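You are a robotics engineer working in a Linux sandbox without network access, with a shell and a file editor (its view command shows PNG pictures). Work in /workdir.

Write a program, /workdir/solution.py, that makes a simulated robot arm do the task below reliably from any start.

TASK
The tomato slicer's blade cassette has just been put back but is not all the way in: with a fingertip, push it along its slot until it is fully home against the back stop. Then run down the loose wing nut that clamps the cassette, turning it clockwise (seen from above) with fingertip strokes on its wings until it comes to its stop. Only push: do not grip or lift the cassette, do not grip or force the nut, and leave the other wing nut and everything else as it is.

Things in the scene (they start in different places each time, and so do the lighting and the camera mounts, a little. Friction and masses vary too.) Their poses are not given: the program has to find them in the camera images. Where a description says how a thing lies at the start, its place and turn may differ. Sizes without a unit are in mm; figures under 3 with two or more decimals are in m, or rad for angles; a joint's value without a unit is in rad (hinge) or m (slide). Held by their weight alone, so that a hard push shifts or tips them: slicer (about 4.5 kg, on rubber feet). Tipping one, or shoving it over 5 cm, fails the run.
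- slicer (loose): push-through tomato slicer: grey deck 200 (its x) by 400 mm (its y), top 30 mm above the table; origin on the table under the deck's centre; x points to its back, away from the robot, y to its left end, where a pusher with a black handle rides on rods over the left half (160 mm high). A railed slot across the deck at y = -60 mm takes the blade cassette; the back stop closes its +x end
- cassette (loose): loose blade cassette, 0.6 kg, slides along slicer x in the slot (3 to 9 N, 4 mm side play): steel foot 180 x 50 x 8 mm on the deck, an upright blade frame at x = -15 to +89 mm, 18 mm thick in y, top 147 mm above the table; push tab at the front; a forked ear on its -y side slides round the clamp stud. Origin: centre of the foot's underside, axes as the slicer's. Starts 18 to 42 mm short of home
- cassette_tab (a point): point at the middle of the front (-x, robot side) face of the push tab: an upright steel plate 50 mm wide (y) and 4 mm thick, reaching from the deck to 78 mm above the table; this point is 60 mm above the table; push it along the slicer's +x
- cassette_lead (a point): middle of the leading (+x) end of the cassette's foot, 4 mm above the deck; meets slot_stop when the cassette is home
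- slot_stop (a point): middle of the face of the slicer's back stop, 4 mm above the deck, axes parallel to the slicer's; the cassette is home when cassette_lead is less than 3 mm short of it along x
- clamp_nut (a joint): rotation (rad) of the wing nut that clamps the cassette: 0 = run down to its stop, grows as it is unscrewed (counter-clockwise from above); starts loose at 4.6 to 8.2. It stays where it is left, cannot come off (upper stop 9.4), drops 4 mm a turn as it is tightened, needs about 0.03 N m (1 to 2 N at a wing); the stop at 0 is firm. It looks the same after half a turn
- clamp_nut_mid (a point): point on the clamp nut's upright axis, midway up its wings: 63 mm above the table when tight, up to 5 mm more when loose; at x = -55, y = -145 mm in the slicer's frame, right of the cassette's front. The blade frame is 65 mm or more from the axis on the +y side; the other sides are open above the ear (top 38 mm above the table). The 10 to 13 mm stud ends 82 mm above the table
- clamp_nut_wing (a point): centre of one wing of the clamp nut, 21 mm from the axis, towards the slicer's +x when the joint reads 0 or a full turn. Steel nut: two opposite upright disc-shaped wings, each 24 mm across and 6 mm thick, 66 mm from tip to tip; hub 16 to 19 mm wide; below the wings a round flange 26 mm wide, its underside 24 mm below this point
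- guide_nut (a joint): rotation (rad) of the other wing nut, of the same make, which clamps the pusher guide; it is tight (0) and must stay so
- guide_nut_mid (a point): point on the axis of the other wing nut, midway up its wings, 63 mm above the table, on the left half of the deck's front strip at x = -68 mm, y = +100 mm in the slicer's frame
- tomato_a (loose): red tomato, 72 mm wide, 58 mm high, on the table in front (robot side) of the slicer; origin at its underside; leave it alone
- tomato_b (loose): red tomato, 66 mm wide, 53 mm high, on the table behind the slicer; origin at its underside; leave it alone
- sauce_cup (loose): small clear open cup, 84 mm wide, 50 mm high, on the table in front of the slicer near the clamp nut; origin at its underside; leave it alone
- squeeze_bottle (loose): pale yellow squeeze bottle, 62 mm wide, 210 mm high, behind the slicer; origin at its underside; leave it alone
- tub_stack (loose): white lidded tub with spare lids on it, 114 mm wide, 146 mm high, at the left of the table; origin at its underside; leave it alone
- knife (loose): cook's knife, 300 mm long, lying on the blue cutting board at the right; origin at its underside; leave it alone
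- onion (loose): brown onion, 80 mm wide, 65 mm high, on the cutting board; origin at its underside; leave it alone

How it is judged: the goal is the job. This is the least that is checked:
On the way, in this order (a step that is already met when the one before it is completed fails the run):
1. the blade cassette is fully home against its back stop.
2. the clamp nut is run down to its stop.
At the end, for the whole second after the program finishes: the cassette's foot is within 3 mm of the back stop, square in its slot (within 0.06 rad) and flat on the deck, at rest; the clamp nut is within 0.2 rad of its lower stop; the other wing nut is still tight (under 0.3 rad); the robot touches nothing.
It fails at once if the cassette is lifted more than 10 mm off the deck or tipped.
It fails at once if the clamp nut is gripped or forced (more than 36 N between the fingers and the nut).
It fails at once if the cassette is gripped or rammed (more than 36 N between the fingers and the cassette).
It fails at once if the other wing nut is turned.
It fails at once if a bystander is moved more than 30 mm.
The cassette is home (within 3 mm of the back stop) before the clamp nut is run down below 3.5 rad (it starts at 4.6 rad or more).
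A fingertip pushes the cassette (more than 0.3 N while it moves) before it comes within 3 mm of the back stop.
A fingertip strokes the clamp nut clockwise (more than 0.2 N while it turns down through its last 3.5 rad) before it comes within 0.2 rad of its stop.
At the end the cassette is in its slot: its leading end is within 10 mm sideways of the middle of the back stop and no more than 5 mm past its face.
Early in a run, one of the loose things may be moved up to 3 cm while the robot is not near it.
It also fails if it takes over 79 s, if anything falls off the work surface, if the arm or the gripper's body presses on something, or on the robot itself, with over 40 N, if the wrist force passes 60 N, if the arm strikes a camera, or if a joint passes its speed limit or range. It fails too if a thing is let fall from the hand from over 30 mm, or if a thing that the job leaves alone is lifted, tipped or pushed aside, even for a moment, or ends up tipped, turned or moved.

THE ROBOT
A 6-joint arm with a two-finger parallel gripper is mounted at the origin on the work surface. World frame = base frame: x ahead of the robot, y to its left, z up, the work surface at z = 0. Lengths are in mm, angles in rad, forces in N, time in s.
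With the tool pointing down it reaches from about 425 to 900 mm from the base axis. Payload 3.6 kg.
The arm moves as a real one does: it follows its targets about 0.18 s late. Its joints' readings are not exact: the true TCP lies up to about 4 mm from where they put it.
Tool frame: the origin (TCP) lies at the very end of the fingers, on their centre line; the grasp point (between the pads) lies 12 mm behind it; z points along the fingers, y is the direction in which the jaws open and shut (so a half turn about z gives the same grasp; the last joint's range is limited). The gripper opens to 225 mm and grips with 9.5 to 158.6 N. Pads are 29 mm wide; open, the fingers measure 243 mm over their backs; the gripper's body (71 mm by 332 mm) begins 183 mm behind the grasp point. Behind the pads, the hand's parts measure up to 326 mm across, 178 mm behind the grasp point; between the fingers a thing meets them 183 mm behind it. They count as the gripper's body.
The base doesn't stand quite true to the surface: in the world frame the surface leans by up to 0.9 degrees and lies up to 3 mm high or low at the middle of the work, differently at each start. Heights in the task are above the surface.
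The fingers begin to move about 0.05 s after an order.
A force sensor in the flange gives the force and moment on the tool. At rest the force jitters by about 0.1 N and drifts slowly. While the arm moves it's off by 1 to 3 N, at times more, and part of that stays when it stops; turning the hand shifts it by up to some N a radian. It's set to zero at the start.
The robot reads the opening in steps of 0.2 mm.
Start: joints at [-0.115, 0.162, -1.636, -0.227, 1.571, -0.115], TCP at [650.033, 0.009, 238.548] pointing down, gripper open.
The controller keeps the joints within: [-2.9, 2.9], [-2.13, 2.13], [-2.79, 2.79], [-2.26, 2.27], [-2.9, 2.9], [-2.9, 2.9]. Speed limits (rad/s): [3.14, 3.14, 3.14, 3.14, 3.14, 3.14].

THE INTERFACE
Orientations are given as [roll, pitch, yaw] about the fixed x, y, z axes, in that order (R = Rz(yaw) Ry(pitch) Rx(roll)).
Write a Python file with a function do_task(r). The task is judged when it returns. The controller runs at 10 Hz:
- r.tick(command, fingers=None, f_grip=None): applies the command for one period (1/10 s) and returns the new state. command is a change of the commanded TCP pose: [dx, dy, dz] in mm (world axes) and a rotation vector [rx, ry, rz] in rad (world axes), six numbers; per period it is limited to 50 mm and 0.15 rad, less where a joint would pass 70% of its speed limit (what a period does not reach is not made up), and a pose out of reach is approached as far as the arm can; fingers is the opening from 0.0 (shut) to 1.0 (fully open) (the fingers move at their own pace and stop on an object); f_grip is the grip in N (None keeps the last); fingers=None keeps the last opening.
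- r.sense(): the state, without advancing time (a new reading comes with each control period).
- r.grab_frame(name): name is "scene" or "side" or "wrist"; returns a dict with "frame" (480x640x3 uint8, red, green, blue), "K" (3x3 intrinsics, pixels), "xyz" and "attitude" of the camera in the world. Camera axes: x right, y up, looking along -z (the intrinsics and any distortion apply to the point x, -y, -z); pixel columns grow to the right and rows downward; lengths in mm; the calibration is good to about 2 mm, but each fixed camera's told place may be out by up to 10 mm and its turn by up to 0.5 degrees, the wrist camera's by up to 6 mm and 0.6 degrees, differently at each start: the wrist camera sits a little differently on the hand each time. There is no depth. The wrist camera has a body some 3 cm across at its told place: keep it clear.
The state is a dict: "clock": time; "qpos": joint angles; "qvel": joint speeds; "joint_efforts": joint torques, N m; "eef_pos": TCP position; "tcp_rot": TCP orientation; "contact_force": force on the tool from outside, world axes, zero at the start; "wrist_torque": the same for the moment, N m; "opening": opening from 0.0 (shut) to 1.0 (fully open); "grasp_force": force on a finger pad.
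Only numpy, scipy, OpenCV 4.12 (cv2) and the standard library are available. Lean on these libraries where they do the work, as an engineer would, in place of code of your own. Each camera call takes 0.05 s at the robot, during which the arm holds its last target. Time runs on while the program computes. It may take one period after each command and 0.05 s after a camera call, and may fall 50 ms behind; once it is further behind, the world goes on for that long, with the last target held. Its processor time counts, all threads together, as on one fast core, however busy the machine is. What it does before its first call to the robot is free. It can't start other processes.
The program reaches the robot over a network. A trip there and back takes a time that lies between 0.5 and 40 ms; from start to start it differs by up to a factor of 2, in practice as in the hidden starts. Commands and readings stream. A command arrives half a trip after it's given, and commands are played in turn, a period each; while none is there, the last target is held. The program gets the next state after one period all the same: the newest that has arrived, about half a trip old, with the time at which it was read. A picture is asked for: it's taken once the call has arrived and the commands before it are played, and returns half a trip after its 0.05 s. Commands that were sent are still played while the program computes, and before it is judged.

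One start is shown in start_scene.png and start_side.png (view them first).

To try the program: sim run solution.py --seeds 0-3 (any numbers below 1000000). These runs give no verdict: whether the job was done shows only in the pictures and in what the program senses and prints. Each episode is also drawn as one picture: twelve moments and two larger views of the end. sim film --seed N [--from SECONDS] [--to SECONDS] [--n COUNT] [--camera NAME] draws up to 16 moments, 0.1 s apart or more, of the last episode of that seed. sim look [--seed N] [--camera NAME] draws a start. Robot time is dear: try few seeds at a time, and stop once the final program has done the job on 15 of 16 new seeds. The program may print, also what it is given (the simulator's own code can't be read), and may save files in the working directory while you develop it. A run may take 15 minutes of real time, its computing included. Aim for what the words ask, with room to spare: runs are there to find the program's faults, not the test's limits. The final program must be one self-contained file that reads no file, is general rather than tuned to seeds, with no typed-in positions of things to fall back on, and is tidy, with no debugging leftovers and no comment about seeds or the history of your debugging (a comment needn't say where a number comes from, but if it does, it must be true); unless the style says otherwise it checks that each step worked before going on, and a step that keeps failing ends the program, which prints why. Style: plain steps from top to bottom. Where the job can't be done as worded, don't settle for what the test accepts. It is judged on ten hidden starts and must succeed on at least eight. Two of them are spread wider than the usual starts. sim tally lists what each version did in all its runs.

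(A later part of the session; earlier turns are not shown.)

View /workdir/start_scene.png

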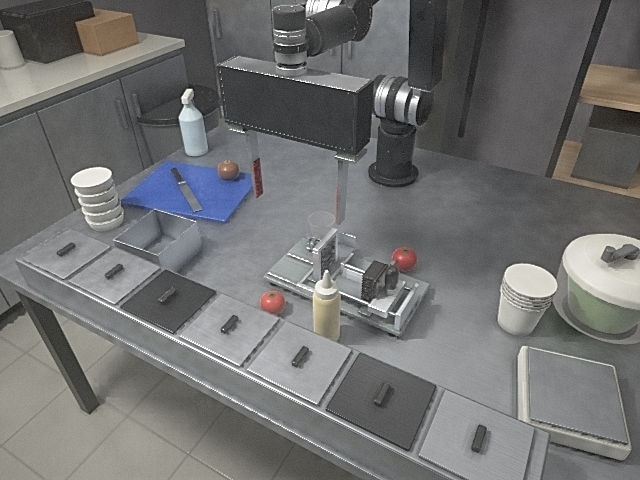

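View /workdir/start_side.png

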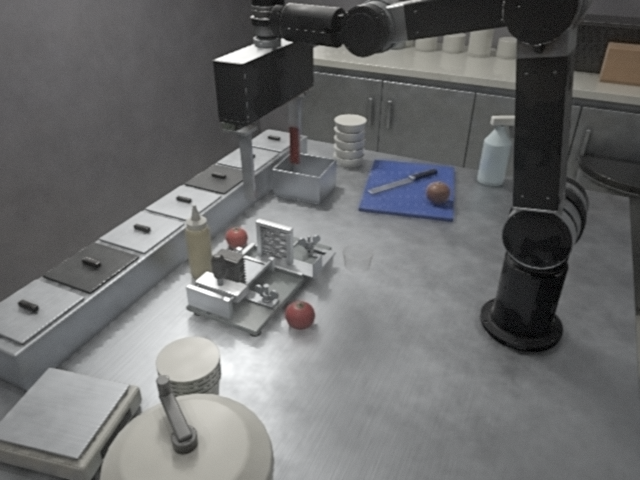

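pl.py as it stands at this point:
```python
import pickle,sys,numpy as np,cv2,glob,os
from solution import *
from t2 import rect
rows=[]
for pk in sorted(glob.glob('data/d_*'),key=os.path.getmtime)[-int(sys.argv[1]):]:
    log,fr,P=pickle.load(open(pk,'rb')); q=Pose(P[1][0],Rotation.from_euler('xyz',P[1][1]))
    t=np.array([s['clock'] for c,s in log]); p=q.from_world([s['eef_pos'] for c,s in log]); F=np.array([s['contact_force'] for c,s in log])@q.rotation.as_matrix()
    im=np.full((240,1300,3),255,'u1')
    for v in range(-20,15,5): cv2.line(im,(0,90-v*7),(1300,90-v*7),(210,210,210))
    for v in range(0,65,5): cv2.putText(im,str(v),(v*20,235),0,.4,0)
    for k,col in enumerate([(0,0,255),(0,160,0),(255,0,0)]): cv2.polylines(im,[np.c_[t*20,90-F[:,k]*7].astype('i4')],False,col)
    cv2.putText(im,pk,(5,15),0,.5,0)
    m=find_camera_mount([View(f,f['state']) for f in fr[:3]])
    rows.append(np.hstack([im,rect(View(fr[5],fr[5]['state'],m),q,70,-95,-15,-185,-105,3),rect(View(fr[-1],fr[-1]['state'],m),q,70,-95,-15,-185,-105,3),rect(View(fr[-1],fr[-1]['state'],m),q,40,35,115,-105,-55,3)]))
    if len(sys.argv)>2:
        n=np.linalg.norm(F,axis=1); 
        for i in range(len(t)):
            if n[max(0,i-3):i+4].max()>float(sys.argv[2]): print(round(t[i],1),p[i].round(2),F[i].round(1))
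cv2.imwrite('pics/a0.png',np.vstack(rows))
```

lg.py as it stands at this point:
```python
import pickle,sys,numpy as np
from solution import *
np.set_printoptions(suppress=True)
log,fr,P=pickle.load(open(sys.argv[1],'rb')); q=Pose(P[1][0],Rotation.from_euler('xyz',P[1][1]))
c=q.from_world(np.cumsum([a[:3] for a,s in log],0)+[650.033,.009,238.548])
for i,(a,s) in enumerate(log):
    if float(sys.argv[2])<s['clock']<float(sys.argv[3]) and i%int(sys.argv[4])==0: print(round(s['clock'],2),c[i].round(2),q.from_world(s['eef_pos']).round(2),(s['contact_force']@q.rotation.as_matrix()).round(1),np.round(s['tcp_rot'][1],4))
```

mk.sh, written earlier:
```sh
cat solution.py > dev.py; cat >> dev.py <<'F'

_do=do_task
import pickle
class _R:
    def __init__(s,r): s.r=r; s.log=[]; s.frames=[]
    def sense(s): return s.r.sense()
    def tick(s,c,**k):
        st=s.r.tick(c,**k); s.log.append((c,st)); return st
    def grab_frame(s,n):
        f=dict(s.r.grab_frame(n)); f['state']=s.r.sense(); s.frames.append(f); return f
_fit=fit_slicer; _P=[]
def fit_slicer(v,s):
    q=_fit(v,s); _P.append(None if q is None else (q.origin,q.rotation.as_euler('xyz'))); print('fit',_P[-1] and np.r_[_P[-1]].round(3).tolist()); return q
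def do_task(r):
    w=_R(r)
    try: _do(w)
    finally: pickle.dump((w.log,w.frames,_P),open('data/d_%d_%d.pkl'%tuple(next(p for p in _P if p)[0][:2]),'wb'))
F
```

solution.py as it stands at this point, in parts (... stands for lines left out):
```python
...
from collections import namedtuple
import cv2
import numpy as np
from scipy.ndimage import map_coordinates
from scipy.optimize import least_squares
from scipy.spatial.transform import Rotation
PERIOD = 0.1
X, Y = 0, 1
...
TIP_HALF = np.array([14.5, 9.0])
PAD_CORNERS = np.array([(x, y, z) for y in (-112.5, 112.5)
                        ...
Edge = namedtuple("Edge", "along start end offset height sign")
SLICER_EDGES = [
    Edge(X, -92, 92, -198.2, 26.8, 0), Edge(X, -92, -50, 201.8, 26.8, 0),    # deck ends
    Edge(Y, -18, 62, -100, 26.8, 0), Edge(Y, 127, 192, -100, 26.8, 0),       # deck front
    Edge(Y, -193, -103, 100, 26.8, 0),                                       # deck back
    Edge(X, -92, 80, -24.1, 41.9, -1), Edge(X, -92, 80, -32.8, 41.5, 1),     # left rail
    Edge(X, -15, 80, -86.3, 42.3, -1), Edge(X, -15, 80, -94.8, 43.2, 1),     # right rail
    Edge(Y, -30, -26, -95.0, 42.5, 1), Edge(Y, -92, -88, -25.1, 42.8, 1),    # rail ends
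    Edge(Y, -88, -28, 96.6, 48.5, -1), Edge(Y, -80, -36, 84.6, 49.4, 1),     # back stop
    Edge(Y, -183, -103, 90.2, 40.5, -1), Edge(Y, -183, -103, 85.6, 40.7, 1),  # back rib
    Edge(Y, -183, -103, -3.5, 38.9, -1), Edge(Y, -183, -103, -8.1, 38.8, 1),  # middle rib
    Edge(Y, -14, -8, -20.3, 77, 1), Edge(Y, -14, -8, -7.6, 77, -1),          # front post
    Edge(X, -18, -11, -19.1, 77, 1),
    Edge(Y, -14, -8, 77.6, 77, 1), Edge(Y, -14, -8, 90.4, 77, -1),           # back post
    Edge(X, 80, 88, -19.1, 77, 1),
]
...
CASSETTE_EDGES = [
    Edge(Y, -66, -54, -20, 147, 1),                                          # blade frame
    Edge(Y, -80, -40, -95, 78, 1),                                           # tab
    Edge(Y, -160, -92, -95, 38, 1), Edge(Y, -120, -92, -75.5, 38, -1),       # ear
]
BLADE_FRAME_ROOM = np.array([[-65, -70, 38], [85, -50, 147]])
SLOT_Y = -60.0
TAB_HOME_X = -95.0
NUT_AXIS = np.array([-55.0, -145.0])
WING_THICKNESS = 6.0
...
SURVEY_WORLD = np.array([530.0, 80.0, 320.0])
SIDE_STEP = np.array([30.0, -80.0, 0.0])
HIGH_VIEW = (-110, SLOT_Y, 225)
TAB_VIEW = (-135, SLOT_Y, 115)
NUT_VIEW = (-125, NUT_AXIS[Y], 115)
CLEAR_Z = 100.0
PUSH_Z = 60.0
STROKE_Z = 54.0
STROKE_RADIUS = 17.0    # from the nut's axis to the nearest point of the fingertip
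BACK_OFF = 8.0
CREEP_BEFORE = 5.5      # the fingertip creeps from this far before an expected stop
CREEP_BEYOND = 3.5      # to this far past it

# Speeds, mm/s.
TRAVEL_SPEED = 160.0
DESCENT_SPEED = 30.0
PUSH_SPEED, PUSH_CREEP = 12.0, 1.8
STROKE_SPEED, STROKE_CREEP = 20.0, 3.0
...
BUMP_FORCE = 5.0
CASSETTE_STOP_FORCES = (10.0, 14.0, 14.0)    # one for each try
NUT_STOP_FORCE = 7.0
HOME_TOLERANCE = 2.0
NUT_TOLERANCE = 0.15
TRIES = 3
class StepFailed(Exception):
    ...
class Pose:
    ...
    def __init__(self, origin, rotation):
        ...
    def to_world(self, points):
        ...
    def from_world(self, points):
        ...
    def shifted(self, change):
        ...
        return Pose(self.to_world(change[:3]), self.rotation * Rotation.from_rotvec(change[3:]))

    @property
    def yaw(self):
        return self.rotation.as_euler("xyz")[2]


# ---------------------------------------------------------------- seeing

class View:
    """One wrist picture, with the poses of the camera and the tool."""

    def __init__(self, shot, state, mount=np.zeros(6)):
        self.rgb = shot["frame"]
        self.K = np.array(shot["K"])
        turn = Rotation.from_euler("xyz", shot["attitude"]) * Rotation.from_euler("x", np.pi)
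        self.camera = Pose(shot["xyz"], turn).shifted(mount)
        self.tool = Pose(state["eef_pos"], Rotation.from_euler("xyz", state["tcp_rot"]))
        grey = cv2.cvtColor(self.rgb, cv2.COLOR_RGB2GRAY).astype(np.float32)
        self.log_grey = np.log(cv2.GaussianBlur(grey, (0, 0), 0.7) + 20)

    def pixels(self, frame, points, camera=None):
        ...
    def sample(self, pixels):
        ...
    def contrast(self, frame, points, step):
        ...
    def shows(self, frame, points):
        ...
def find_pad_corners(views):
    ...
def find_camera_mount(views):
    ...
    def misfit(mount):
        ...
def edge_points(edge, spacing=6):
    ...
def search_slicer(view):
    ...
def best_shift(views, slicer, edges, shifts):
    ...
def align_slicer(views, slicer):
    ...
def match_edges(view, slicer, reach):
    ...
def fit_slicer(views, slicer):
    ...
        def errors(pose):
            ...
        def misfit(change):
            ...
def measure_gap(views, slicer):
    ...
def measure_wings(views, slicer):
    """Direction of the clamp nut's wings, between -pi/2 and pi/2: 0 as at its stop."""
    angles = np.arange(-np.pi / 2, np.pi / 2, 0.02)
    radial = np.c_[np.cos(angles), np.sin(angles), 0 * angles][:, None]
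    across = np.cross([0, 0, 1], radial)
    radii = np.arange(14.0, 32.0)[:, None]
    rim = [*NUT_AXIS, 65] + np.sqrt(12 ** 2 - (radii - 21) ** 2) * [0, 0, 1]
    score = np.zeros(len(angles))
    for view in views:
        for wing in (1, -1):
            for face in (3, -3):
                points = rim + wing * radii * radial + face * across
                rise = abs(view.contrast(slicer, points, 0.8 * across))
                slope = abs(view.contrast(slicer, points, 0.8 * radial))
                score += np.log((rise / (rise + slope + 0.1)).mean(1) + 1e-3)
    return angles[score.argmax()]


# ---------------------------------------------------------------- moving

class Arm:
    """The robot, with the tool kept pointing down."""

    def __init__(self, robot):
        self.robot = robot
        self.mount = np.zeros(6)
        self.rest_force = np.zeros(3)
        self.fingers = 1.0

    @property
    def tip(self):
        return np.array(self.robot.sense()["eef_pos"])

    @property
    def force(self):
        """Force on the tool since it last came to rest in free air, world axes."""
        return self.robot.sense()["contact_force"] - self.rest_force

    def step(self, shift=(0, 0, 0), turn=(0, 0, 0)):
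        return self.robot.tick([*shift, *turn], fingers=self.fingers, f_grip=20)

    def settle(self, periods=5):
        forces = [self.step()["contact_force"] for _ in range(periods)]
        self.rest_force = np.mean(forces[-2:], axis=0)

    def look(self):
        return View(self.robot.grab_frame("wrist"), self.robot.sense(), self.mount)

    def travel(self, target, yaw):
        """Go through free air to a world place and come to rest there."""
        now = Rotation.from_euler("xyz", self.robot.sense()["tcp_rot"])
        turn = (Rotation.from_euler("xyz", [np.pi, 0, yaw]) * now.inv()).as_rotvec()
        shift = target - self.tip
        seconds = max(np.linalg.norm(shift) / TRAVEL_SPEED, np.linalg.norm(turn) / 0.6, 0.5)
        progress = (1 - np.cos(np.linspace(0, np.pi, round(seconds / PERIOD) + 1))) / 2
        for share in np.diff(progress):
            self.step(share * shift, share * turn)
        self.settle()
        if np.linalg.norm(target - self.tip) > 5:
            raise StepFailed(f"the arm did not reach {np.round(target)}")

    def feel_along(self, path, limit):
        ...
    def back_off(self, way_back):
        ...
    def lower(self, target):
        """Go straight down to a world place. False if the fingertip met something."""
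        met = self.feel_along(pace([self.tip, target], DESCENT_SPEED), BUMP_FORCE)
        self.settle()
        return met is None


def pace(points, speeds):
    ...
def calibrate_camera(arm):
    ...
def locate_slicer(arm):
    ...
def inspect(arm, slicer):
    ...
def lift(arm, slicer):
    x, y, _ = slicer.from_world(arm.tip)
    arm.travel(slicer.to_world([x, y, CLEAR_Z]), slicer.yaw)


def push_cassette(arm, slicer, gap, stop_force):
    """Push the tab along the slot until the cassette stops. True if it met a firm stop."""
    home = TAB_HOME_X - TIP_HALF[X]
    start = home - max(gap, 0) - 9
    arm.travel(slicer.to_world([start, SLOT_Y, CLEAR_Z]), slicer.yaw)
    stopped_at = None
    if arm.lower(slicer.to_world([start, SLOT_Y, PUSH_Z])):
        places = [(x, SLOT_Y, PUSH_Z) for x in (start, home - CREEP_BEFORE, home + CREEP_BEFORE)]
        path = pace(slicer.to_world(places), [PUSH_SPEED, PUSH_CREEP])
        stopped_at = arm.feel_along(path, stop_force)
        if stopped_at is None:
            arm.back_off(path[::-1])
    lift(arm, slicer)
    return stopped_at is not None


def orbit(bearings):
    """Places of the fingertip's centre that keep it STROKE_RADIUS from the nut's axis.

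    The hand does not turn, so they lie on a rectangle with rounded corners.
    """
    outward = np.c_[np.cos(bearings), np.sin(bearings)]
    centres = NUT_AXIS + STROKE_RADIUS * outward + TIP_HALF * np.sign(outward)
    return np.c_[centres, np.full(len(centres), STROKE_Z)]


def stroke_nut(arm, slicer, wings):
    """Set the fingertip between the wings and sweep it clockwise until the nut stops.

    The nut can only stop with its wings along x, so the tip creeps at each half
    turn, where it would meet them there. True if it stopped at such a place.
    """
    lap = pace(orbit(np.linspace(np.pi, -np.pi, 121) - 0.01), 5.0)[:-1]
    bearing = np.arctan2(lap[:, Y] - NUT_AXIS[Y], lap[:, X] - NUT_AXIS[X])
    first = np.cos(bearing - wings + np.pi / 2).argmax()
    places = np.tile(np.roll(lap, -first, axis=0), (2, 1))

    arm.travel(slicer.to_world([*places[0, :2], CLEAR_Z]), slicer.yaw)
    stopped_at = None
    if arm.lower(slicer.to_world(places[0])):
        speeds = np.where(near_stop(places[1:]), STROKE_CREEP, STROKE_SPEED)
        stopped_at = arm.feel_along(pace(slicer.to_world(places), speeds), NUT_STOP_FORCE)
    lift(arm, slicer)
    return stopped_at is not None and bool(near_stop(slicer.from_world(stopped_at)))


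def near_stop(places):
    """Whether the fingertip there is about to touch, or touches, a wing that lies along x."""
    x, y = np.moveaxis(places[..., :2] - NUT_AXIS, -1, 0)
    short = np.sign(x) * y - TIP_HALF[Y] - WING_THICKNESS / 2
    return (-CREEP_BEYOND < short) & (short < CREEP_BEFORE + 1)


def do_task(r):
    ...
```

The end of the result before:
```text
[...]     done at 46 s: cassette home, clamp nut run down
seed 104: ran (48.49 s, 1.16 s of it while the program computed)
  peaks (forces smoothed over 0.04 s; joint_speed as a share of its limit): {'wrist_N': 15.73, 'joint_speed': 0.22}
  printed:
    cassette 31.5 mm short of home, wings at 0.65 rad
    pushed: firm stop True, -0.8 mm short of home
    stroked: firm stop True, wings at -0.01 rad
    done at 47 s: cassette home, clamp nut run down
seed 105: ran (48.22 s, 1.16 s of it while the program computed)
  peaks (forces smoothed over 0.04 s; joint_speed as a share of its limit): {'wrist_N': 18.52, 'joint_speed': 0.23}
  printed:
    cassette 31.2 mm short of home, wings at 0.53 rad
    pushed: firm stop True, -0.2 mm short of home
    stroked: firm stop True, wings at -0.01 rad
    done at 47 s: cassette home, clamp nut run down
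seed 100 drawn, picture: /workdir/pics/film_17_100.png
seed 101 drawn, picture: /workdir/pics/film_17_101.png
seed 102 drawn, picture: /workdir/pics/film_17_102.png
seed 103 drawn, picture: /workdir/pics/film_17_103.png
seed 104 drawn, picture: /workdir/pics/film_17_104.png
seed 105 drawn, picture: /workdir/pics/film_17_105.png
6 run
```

```bash
cd /workdir; python3 - <<'E'
s=open('solution.py').read()
def rep(a,b):
    global s
    assert s.count(a)==1,a
    s=s.replace(a,b)
def between(a,b,new):
    global s
    i=s.index(a); j=s.index(b,i); s=s[:i]+new+s[j:]
rep('''    """The robot, with the tool kept pointing down."""

    def __init__(self, robot):
        self.robot = robot
''','''    """The robot, with the tool kept pointing down.

    Moves start from the commanded pose, which the tip follows with some delay.
    """

    def __init__(self, robot):
        self.robot = robot
        self.commanded = tool_pose(robot.sense())
''')
rep('''        self.tool = Pose(state["eef_pos"], Rotation.from_euler("xyz", state["tcp_rot"]))
''','''        self.tool = tool_pose(state)
''')
rep('''# ---------------------------------------------------------------- seeing''','''def tool_pose(state):
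    return Pose(state["eef_pos"], Rotation.from_euler("xyz", state["tcp_rot"]))


# ---------------------------------------------------------------- seeing''')
between("    def step(self","    def look",'''    def step(self, shift=(0, 0, 0), turn=(0, 0, 0)):
        self.commanded = Pose(self.commanded.origin + shift,
                              Rotation.from_rotvec(turn) * self.commanded.rotation)
        return self.robot.tick([*shift, *turn], fingers=self.fingers, f_grip=20)

    def settle(self):
        """Wait in free air until the tip has caught up, and note the force at rest."""
        forces = []
        while len(forces) < 5 or np.linalg.norm(self.tip - self.commanded.origin) > 2.5:
            if len(forces) == 25:
                raise StepFailed(f"the arm did not reach {np.round(self.commanded.origin)}")
            forces.append(self.step()["contact_force"])
        self.rest_force = np.mean(forces[-2:], axis=0)

''')
between("        now = Rotation","        seconds =",'''        goal = Rotation.from_euler("xyz", [np.pi, 0, yaw])
        turn = (goal * self.commanded.rotation.inv()).as_rotvec()
        shift = target - self.commanded.origin
''')
rep('''        if np.linalg.norm(target - self.tip) > 5:
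            raise StepFailed(f"the arm did not reach {np.round(target)}")
''','')
rep("met = self.feel_along(pace([self.tip, target], DESCENT_SPEED), BUMP_FORCE)","met = self.feel_along(pace([self.commanded.origin, target], DESCENT_SPEED), BUMP_FORCE)")
rep("x, y, _ = slicer.from_world(arm.tip)","x, y, _ = slicer.from_world(arm.commanded.origin)")
rep("CREEP_BEFORE = 5.5 ","CREEP_BEFORE = 6.0 ")
rep("CREEP_BEFORE + 1)","CREEP_BEFORE)")
rep("home + CREEP_BEFORE)]","home + CREEP_BEYOND)]")
rep("CREEP_BEYOND = 3.5","CREEP_BEYOND = 4.5")
rep('''    lap = pace(orbit(np.linspace(np.pi, -np.pi, 121) - 0.01), 5.0)[:-1]
''','''    lap = orbit()
''')
between("def orbit(","def stroke_nut",'''def orbit():
    """One clockwise lap of the fingertip's centre round the nut, in half millimetres.

    The tip keeps STROKE_RADIUS from the axis and the hand does not turn, so the
    lap is a rectangle with rounded corners.
    """
    bearings = np.linspace(np.pi, -np.pi, 121) - 0.01
    outward = np.c_[np.cos(bearings), np.sin(bearings)]
    centres = NUT_AXIS + STROKE_RADIUS * outward + TIP_HALF * np.sign(outward)
    return pace(np.c_[centres, np.full(len(centres), STROKE_Z)], 0.5 / PERIOD)[:-1]


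''')
open('solution.py','w').write(s)
E
rm data/d_*; sh mk.sh; sim run dev.py --seeds 100; python3 pl.py 1; python3 lg.py data/d_* 16.5 20.5 1
```

```text
seed 100: ran (48.52 s, 1.24 s of it while the program computed)
  peaks (forces smoothed over 0.04 s; joint_speed as a share of its limit): {'wrist_N': 15.44, 'joint_speed': 0.21}
  printed:
    fit [523.329, 161.446, -4.39, -0.01, 0.003, -0.278]
    fit [522.104, 161.782, -2.011, -0.003, 0.024, -0.272]
    cassette 18.2 mm short of home, wings at 0.79 rad
    fit [522.593, 162.185, -2.076, 0.001, 0.025, -0.272]
    pushed: firm stop True, 0.8 mm short of home
    fit [522.417, 162.157, -1.646, 0.0, 0.023, -0.272]
    stroked: firm stop True, wings at 0.01 rad
    done at 47 s: cassette home, clamp nut run down
seed 100 drawn, picture: /workdir/pics/film_18_100.png
1 run
16.52 [-108.32  -59.94   60.53] [-108.68  -59.96   60.52] [-5.  -1.   4.3] -0.001
16.62 [-108.14  -59.94   60.53] [-108.64  -59.92   60.44] [-6.8 -1.3  6.1] -0.0007
16.73 [-107.96  -59.94   60.53] [-108.6   -59.89   60.38] [-9.  -2.2  8.7] -0.0005
16.82 [-107.78  -59.94   60.53] [-108.57  -59.82   60.31] [-11.1  -2.8  10.9] -0.0002
16.93 [-116.06  -59.94   60.53] [-108.54  -59.81   60.3 ] [-11.6  -2.6  10.4] -0.0001
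17.02 [-116.06  -59.94   60.53] [-108.39  -59.42   61.09] [-11.   -1.6   1.6] -0.0016
17.12 [-116.06  -59.94   60.53] [-108.66  -59.08   62.29] [-2.5 -0.2 -0.8] -0.0044
17.23 [-116.06  -59.94   60.53] [-109.99  -58.97   62.58] [-0.4 -0.1  0.4] -0.0055
17.32 [-116.06  -59.94   60.53] [-111.68  -58.92   62.34] [-0.7 -0.2  0.4] -0.0055
17.43 [-116.06  -59.94   60.53] [-113.45  -59.06   61.74] [-0.5 -0.3  0.3] -0.0039
17.52 [-116.06  -59.94   64.35] [-114.7   -59.2    61.43] [-0.2  0.3  0.5] -0.0025
17.62 [-116.06  -59.94   74.35] [-117.47  -60.18   61.44] [0.6 0.8 0.5] 0.0016
17.73 [-116.06  -59.94   86.71] [-120.54  -61.44   64.75] [-1.2 -0.2 -0.7] 0.007
17.82 [-116.06  -59.94   96.71] [-120.14  -61.18   74.16] [-0.4  0.1  0.6] 0.0062
17.93 [-116.06  -59.94  100.53] [-119.81  -60.97   84.21] [-1.   0.2  1.1] 0.0055
18.02 [-116.06  -59.94  100.53] [-119.62  -60.82   91.6 ] [-1.5  0.3  1.3] 0.0049
18.12 [-116.06  -59.94  100.53] [-118.77  -60.4    96.02] [-0.7  0.   0.8] 0.0034
18.23 [-116.06  -59.94  100.53] [-117.9   -60.01   98.23] [-0.9  0.1  0.1] 0.0021
18.32 [-116.06  -59.94  100.53] [-117.23  -59.98   99.27] [-0.7 -0.5  0.2] 0.001
18.43 [-116.06  -59.94  100.53] [-116.8   -59.96   99.8 ] [-0.9 -0.5  0.2] 0.0002
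18.52 [-116.89  -68.06  101.96] [-116.75  -59.98  100.21] [-0.7  0.2 -0.8] -0.0003
18.62 [-119.05  -89.31  105.71] [-116.    -62.95  102.69] [-2.1  3.1 -0.8] -0.003
18.73 [-121.72 -115.57  110.34] [-114.14  -74.7   107.96] [-0.   2.8  1.4] -0.0082
18.82 [-123.89 -136.82  114.09] [-115.5   -94.89  111.97] [-1.   0.2  0.9] -0.0088
18.93 [-124.71 -144.94  115.53] [-117.43 -116.15  115.85] [-1.8 -2.6  0.7] -0.0093
19.02 [-124.71 -144.94  115.53] [-119.11 -131.5   118.48] [-1.  -3.1  1.9] -0.0097
19.12 [-124.71 -144.94  115.53] [-120.96 -139.33  118.62] [-1.2 -1.2  0.5] -0.008
19.23 [-124.71 -144.94  115.53] [-122.67 -142.69  117.48] [-0.9 -0.1 -0.2] -0.005
19.32 [-124.71 -144.94  115.53] [-123.63 -144.06  116.62] [-0.8 -0.2  0.6] -0.0032
19.43 [-124.71 -144.94  115.53] [-124.13 -144.63  116.11] [-0.8  0.1  0.4] -0.0021
19.68 [-118.42 -146.51  114.47] [-124.43 -145.19  115.69] [-0.9  0.7  0.9] -0.0014
19.77 [-101.24 -150.78  111.59] [-123.78 -146.64  114.02] [-3.3  0.8  1.5] 0.0023
19.88 [ -77.76 -156.62  107.65] [-116.27 -149.59  109.68] [-4.2 -0.2  0.4] 0.007
19.98 [ -54.29 -162.45  103.72] [ -99.71 -153.69  106.66] [-2.2 -0.   2.1] 0.008
20.07 [ -37.11 -166.73  100.84] [ -78.97 -158.66  103.59] [-0.8  0.   0.9] 0.008
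20.18 [ -30.82 -168.29   99.78] [ -59.79 -163.44  100.44] [ 0.2 -0.9  0.3] 0.008
20.27 [ -30.82 -168.29   99.78] [ -46.84 -166.82   98.03] [ 0.6 -0.3 -0.1] 0.0082
20.38 [ -30.82 -168.29   99.78] [ -39.2  -168.27   97.72] [ 0.3 -0.5  0. ] 0.0058
20.48 [ -30.82 -168.29   99.78] [ -34.92 -168.6    98.5 ] [-0.8 -0.3  0.4] 0.0027
```

```bash
cd /workdir; sim run solution.py --seeds 200-207 | grep -v drawn
```

```text
seed 200: ran (42.18 s, 1.34 s of it while the program computed)
  peaks (forces smoothed over 0.04 s; joint_speed as a share of its limit): {'wrist_N': 16.37, 'joint_speed': 0.18}
  printed:
    cassette 27.5 mm short of home, wings at -1.45 rad
    pushed: firm stop True, -0.2 mm short of home
    stroked: firm stop True, wings at -0.01 rad
    done at 41 s: cassette home, clamp nut run down
seed 201: ran (49.42 s, 1.28 s of it while the program computed)
  peaks (forces smoothed over 0.04 s; joint_speed as a share of its limit): {'wrist_N': 18.95, 'joint_speed': 0.24}
  printed:
    cassette 24.8 mm short of home, wings at 1.51 rad
    pushed: firm stop True, -0.8 mm short of home
    stroked: firm stop True, wings at 0.01 rad
    done at 48 s: cassette home, clamp nut run down
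seed 202: ran (46.74 s, 1.18 s of it while the program computed)
  peaks (forces smoothed over 0.04 s; joint_speed as a share of its limit): {'wrist_N': 14.36, 'joint_speed': 0.22}
  printed:
    cassette 33.5 mm short of home, wings at -0.91 rad
    pushed: firm stop True, 0.2 mm short of home
    stroked: firm stop True, wings at 0.01 rad
    done at 45 s: cassette home, clamp nut run down
seed 203: ran (48.93 s, 1.26 s of it while the program computed)
  peaks (forces smoothed over 0.04 s; joint_speed as a share of its limit): {'wrist_N': 16.79, 'joint_speed': 0.22}
  printed:
    cassette 33.8 mm short of home, wings at 0.89 rad
    pushed: firm stop True, -0.2 mm short of home
    stroked: firm stop True, wings at 0.01 rad
    done at 48 s: cassette home, clamp nut run down
seed 204: ran (52.22 s, 1.07 s of it while the program computed)
  peaks (forces smoothed over 0.04 s; joint_speed as a share of its limit): {'wrist_N': 16.56, 'joint_speed': 0.2}
  printed:
    cassette 40.5 mm short of home, wings at -1.33 rad
    pushed: firm stop True, 0.2 mm short of home
    stroked: firm stop True, wings at 0.01 rad
    done at 51 s: cassette home, clamp nut run down
seed 205: ran (47.08 s, 1.15 s of it while the program computed)
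  peaks (forces smoothed over 0.04 s; joint_speed as a share of its limit): {'wrist_N': 17.21, 'joint_speed': 0.21}
  printed:
    cassette 30.5 mm short of home, wings at -0.29 rad
    pushed: firm stop True, -0.5 mm short of home
    stroked: firm stop True, wings at 0.01 rad
    done at 46 s: cassette home, clamp nut run down
seed 206: ran (47.65 s, 1.11 s of it while the program computed)
  peaks (forces smoothed over 0.04 s; joint_speed as a share of its limit): {'wrist_N': 15.0, 'joint_speed': 0.2}
  printed:
    cassette 19.5 mm short of home, wings at 0.59 rad
    pushed: firm stop True, -0.5 mm short of home
    stroked: firm stop True, wings at 0.01 rad
    done at 46 s: cassette home, clamp nut run down
seed 207: ran (47.68 s, 1.12 s of it while the program computed)
  peaks (forces smoothed over 0.04 s; joint_speed as a share of its limit): {'wrist_N': 19.7, 'joint_speed': 0.22}
  printed:
    cassette 21.5 mm short of home, wings at 0.69 rad
    pushed: firm stop True, -0.5 mm short of home
    stroked: firm stop True, wings at 0.09 rad
    done at 46 s: cassette home, clamp nut run down
8 run
```

```bash
cd /workdir; ls pics | tail -30 | tr '\n' ' '; python3 -c "
import cv2,glob,numpy as np
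a=[cv2.imread(glob.glob(f'pics/film_*_{s}.png')[0])[675:975,150:420] for s in range(200,208)]
a=[cv2.resize(x,None,fx=1.8,fy=1.8,interpolation=cv2.INTER_CUBIC) for x in a]
cv2.imwrite('pics/a1.png',np.vstack([np.hstack(a[:4]),np.hstack(a[4:])]))"; sim film --seed 207 --from 42.6 --to 45.6 --n 16 --camera wrist
```

View /workdir/pics/a1.png

```text
film_18_100.png film_26_200.png film_26_201.png film_26_202.png film_26_203.png film_26_204.png film_26_205.png film_26_206.png film_26_207.png film_2_0.png film_2_1.png film_6_1.png film_6_2.png film_6_3.png film_6_4.png film_7_3.png look_1.png look_10.png look_11.png look_2.png look_3.png look_4.png look_5.png look_6.png look_7.png look_8.png look_9.png m.png r0.png r1.png picture: /workdir/pics/part_0_207.png
```

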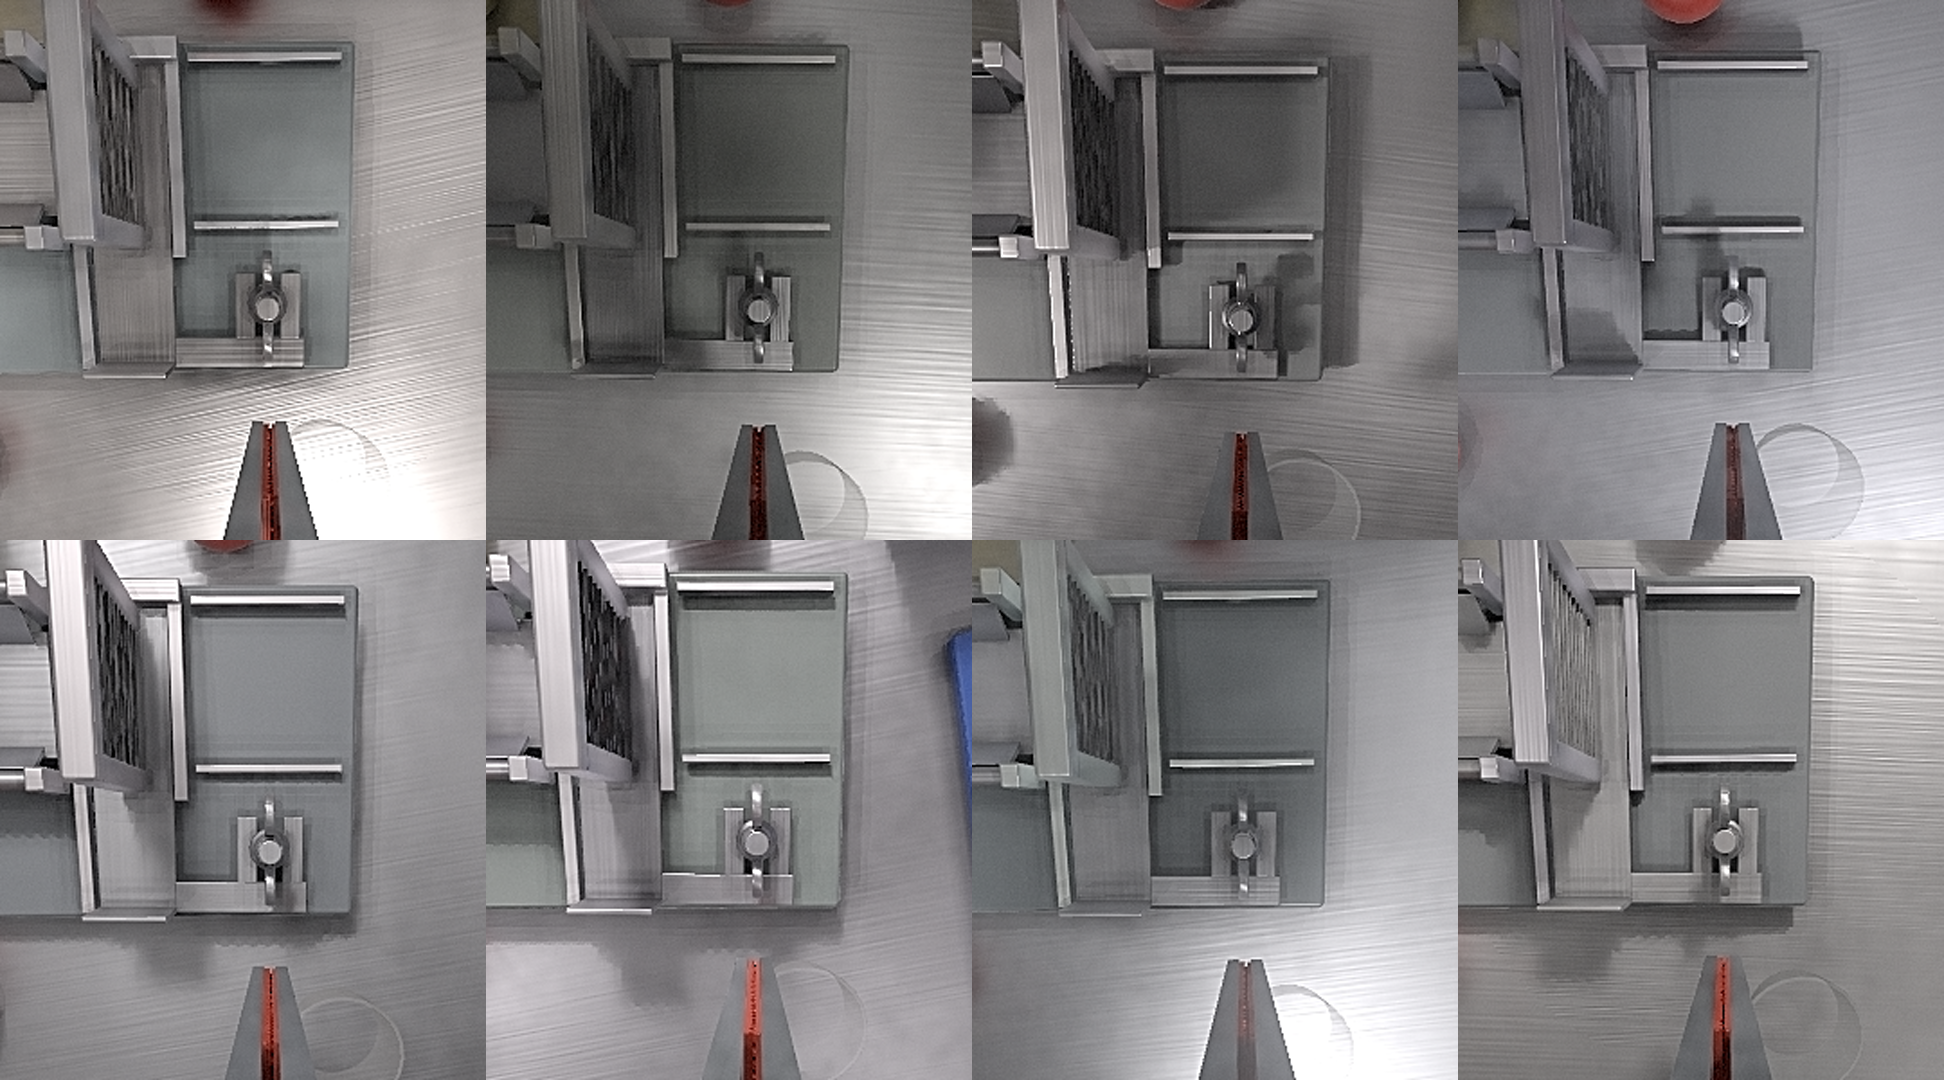

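```bash
cd /workdir; sim run solution.py --seeds 208-215 | grep -v drawn; python3 -c "
import cv2,glob,numpy as np
a=[cv2.imread(glob.glob(f'pics/film_*_{s}.png')[0])[675:1025,0:480] for s in range(208,216)]
cv2.imwrite('pics/a1.png',np.vstack([np.hstack(a[:4]),np.hstack(a[4:])]))"; cp pics/film_*_212.png pics/a0.png; sim tally solution.py
```

View /workdir/pics/a1.png

View /workdir/pics/a0.png

```text
seed 208: ran (45.47 s, 1.28 s of it while the program computed)
  peaks (forces smoothed over 0.04 s; joint_speed as a share of its limit): {'wrist_N': 16.79, 'joint_speed': 0.24}
  printed:
    cassette 18.2 mm short of home, wings at -0.71 rad
    pushed: firm stop True, -0.5 mm short of home
    stroked: firm stop True, wings at 0.01 rad
    done at 44 s: cassette home, clamp nut run down
seed 209: ran (43.48 s, 1.23 s of it while the program computed)
  peaks (forces smoothed over 0.04 s; joint_speed as a share of its limit): {'wrist_N': 14.03, 'joint_speed': 0.21}
  printed:
    cassette 37.2 mm short of home, wings at -1.27 rad
    pushed: firm stop True, -0.0 mm short of home
    stroked: firm stop True, wings at 0.01 rad
    done at 42 s: cassette home, clamp nut run down
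seed 210: ran (50.03 s, 1.18 s of it while the program computed)
  peaks (forces smoothed over 0.04 s; joint_speed as a share of its limit): {'wrist_N': 18.35, 'joint_speed': 0.2}
  printed:
    cassette 40.5 mm short of home, wings at 1.23 rad
    pushed: firm stop True, -0.2 mm short of home
    stroked: firm stop True, wings at 0.01 rad
    done at 49 s: cassette home, clamp nut run down
seed 211: ran (42.6 s, 1.16 s of it while the program computed)
  peaks (forces smoothed over 0.04 s; joint_speed as a share of its limit): {'wrist_N': 14.74, 'joint_speed': 0.23}
  printed:
    cassette 33.8 mm short of home, wings at -1.31 rad
    pushed: firm stop True, 0.2 mm short of home
    stroked: firm stop True, wings at 0.01 rad
    done at 41 s: cassette home, clamp nut run down
seed 212: ran (46.88 s, 1.14 s of it while the program computed)
  peaks (forces smoothed over 0.04 s; joint_speed as a share of its limit): {'wrist_N': 16.03, 'joint_speed': 0.21}
  printed:
    cassette 36.5 mm short of home, wings at -0.83 rad
    pushed: firm stop True, -0.2 mm short of home
    stroked: firm stop True, wings at 0.01 rad
    done at 46 s: cassette home, clamp nut run down
seed 213: ran (46.37 s, 1.23 s of it while the program computed)
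  peaks (forces smoothed over 0.04 s; joint_speed as a share of its limit): {'wrist_N': 17.26, 'joint_speed': 0.23}
  printed:
    cassette 31.0 mm short of home, wings at -0.73 rad
    pushed: firm stop True, -1.0 mm short of home
    stroked: firm stop True, wings at 0.01 rad
    done at 45 s: cassette home, clamp nut run down
seed 214: ran (47.59 s, 1.31 s of it while the program computed)
  peaks (forces smoothed over 0.04 s; joint_speed as a share of its limit): {'wrist_N': 17.57, 'joint_speed': 0.23}
  printed:
    cassette 30.5 mm short of home, wings at -0.05 rad
    pushed: firm stop True, 0.5 mm short of home
    stroked: firm stop True, wings at 0.01 rad
    done at 46 s: cassette home, clamp nut run down
seed 215: ran (50.58 s, 1.04 s of it while the program computed)
  peaks (forces smoothed over 0.04 s; joint_speed as a share of its limit): {'wrist_N': 12.43, 'joint_speed': 0.21}
  printed:
    cassette 27.8 mm short of home, wings at 1.47 rad
    pushed: firm stop True, -0.8 mm short of home
    stroked: firm stop True, wings at 0.01 rad
    done at 49 s: cassette home, clamp nut run down
8 run
version 1, c0.py: 2 runs, on seeds 0-1; peak wrist force 3 N, highest fall 0 mm, largest shift of a thing to be left alone 0 mm
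version 2, co.py: 4 runs, on seeds 1-4; peak wrist force 4 N, highest fall 0 mm, largest shift of a thing to be left alone 0 mm
version 3, dev.py: 1 runs, on seeds 3; peak wrist force 21 N, highest fall 0 mm, largest shift of a thing to be left alone 0 mm
version 4, dev.py: 4 runs, on seeds 0-2,8; peak wrist force 24 N, highest fall 0 mm, largest shift of a thing to be left alone 0 mm
version 5, solution.py: 6 runs, on seeds 100-105; peak wrist force 19 N, highest fall 0 mm, largest shift of a thing to be left alone 0 mm
version 6, dev.py: 1 runs, on seeds 100; peak wrist force 15 N, highest fall 0 mm, largest shift of a thing to be left alone 0 mm
version 7, solution.py as it stands: 16 runs, on seeds 200-215; peak wrist force 20 N, highest fall 0 mm, largest shift of a thing to be left alone 0 mm
```

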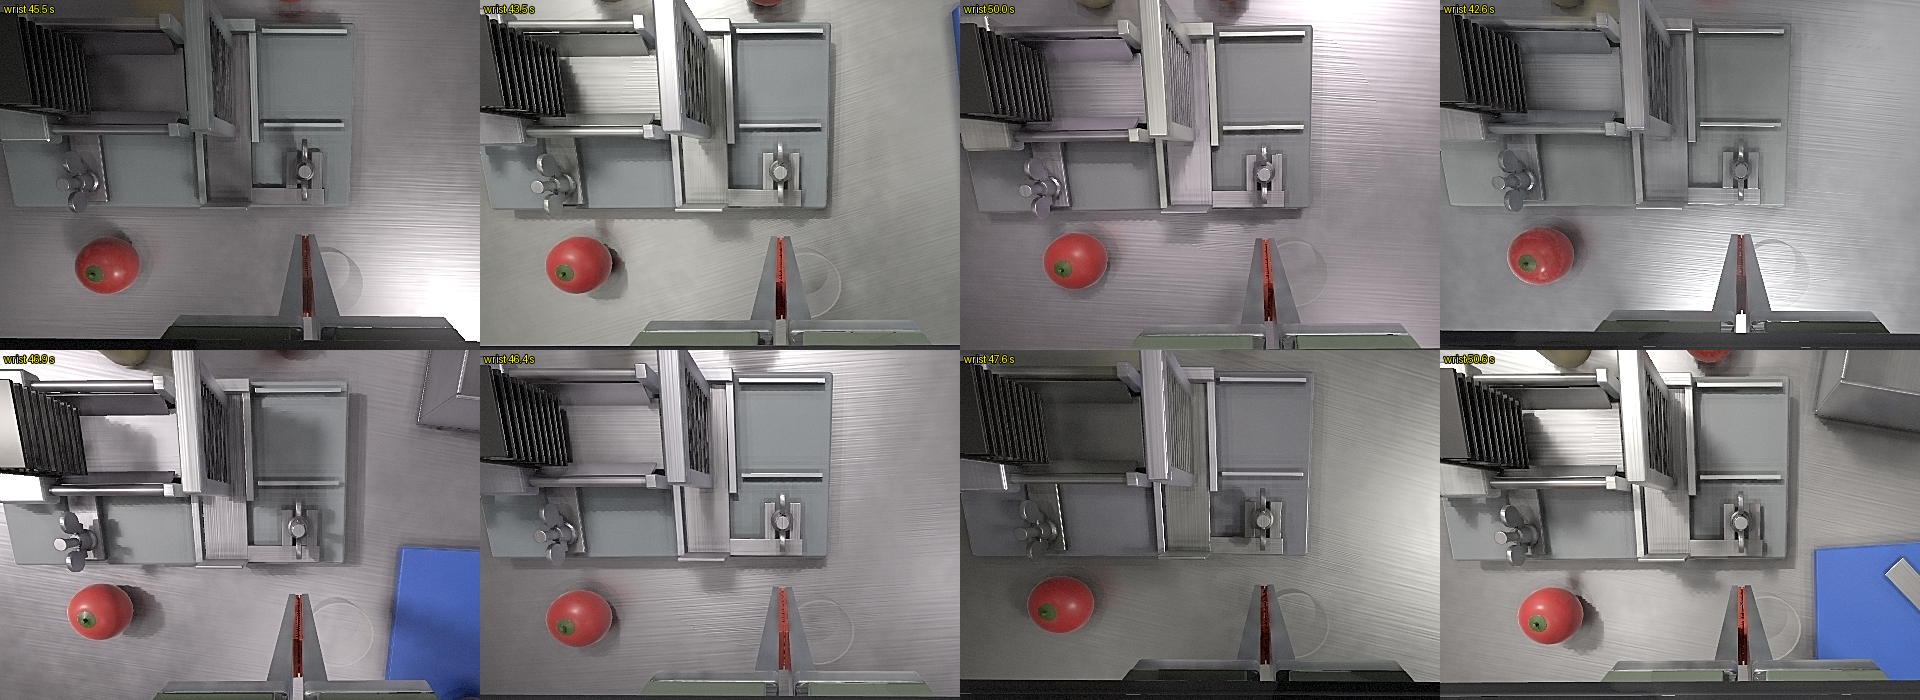

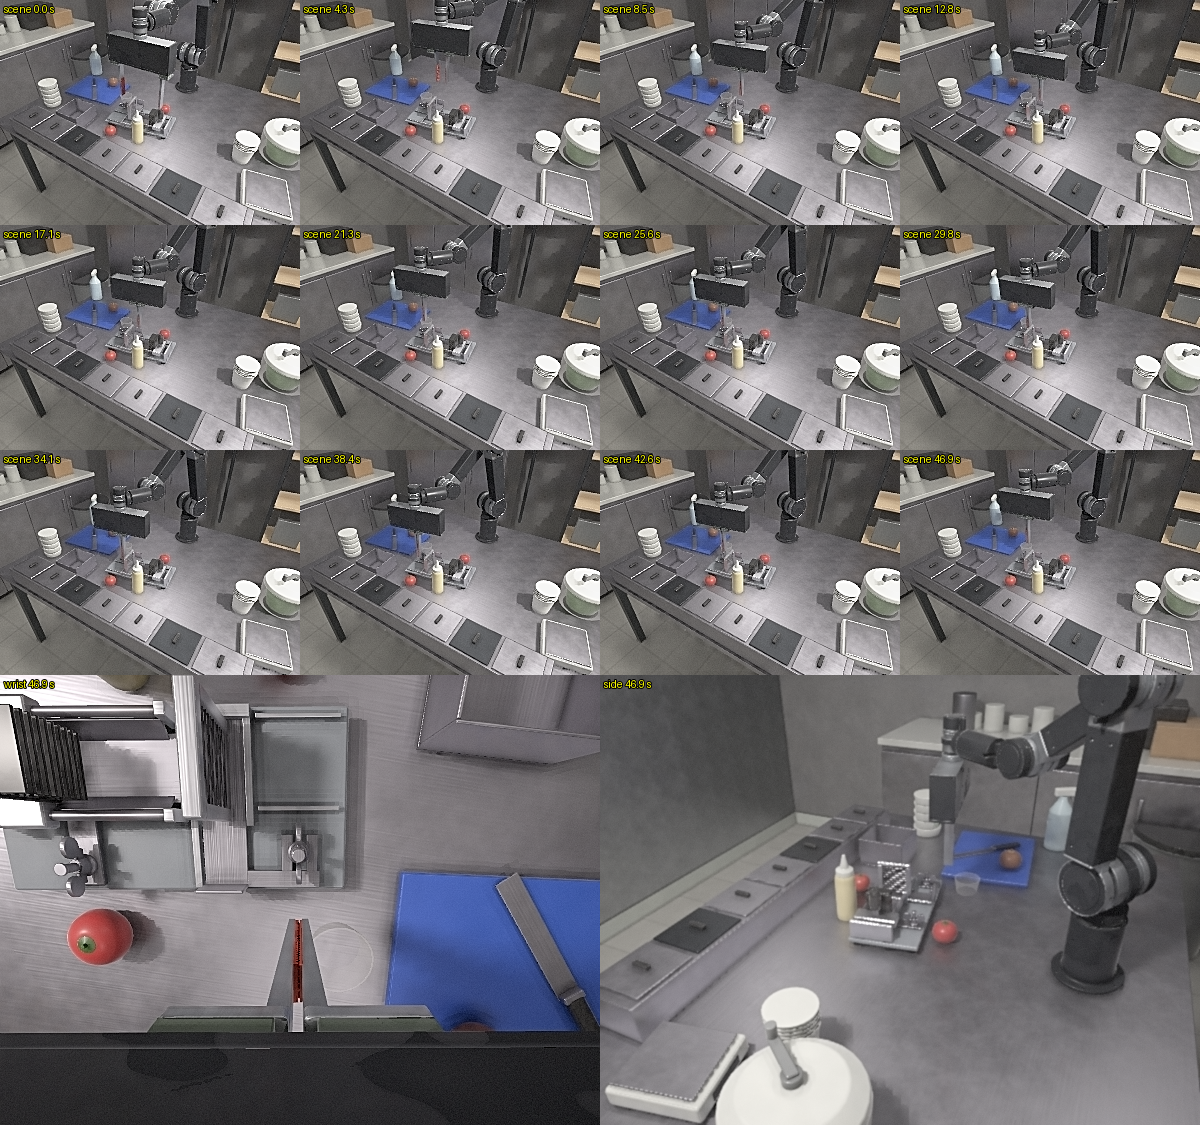

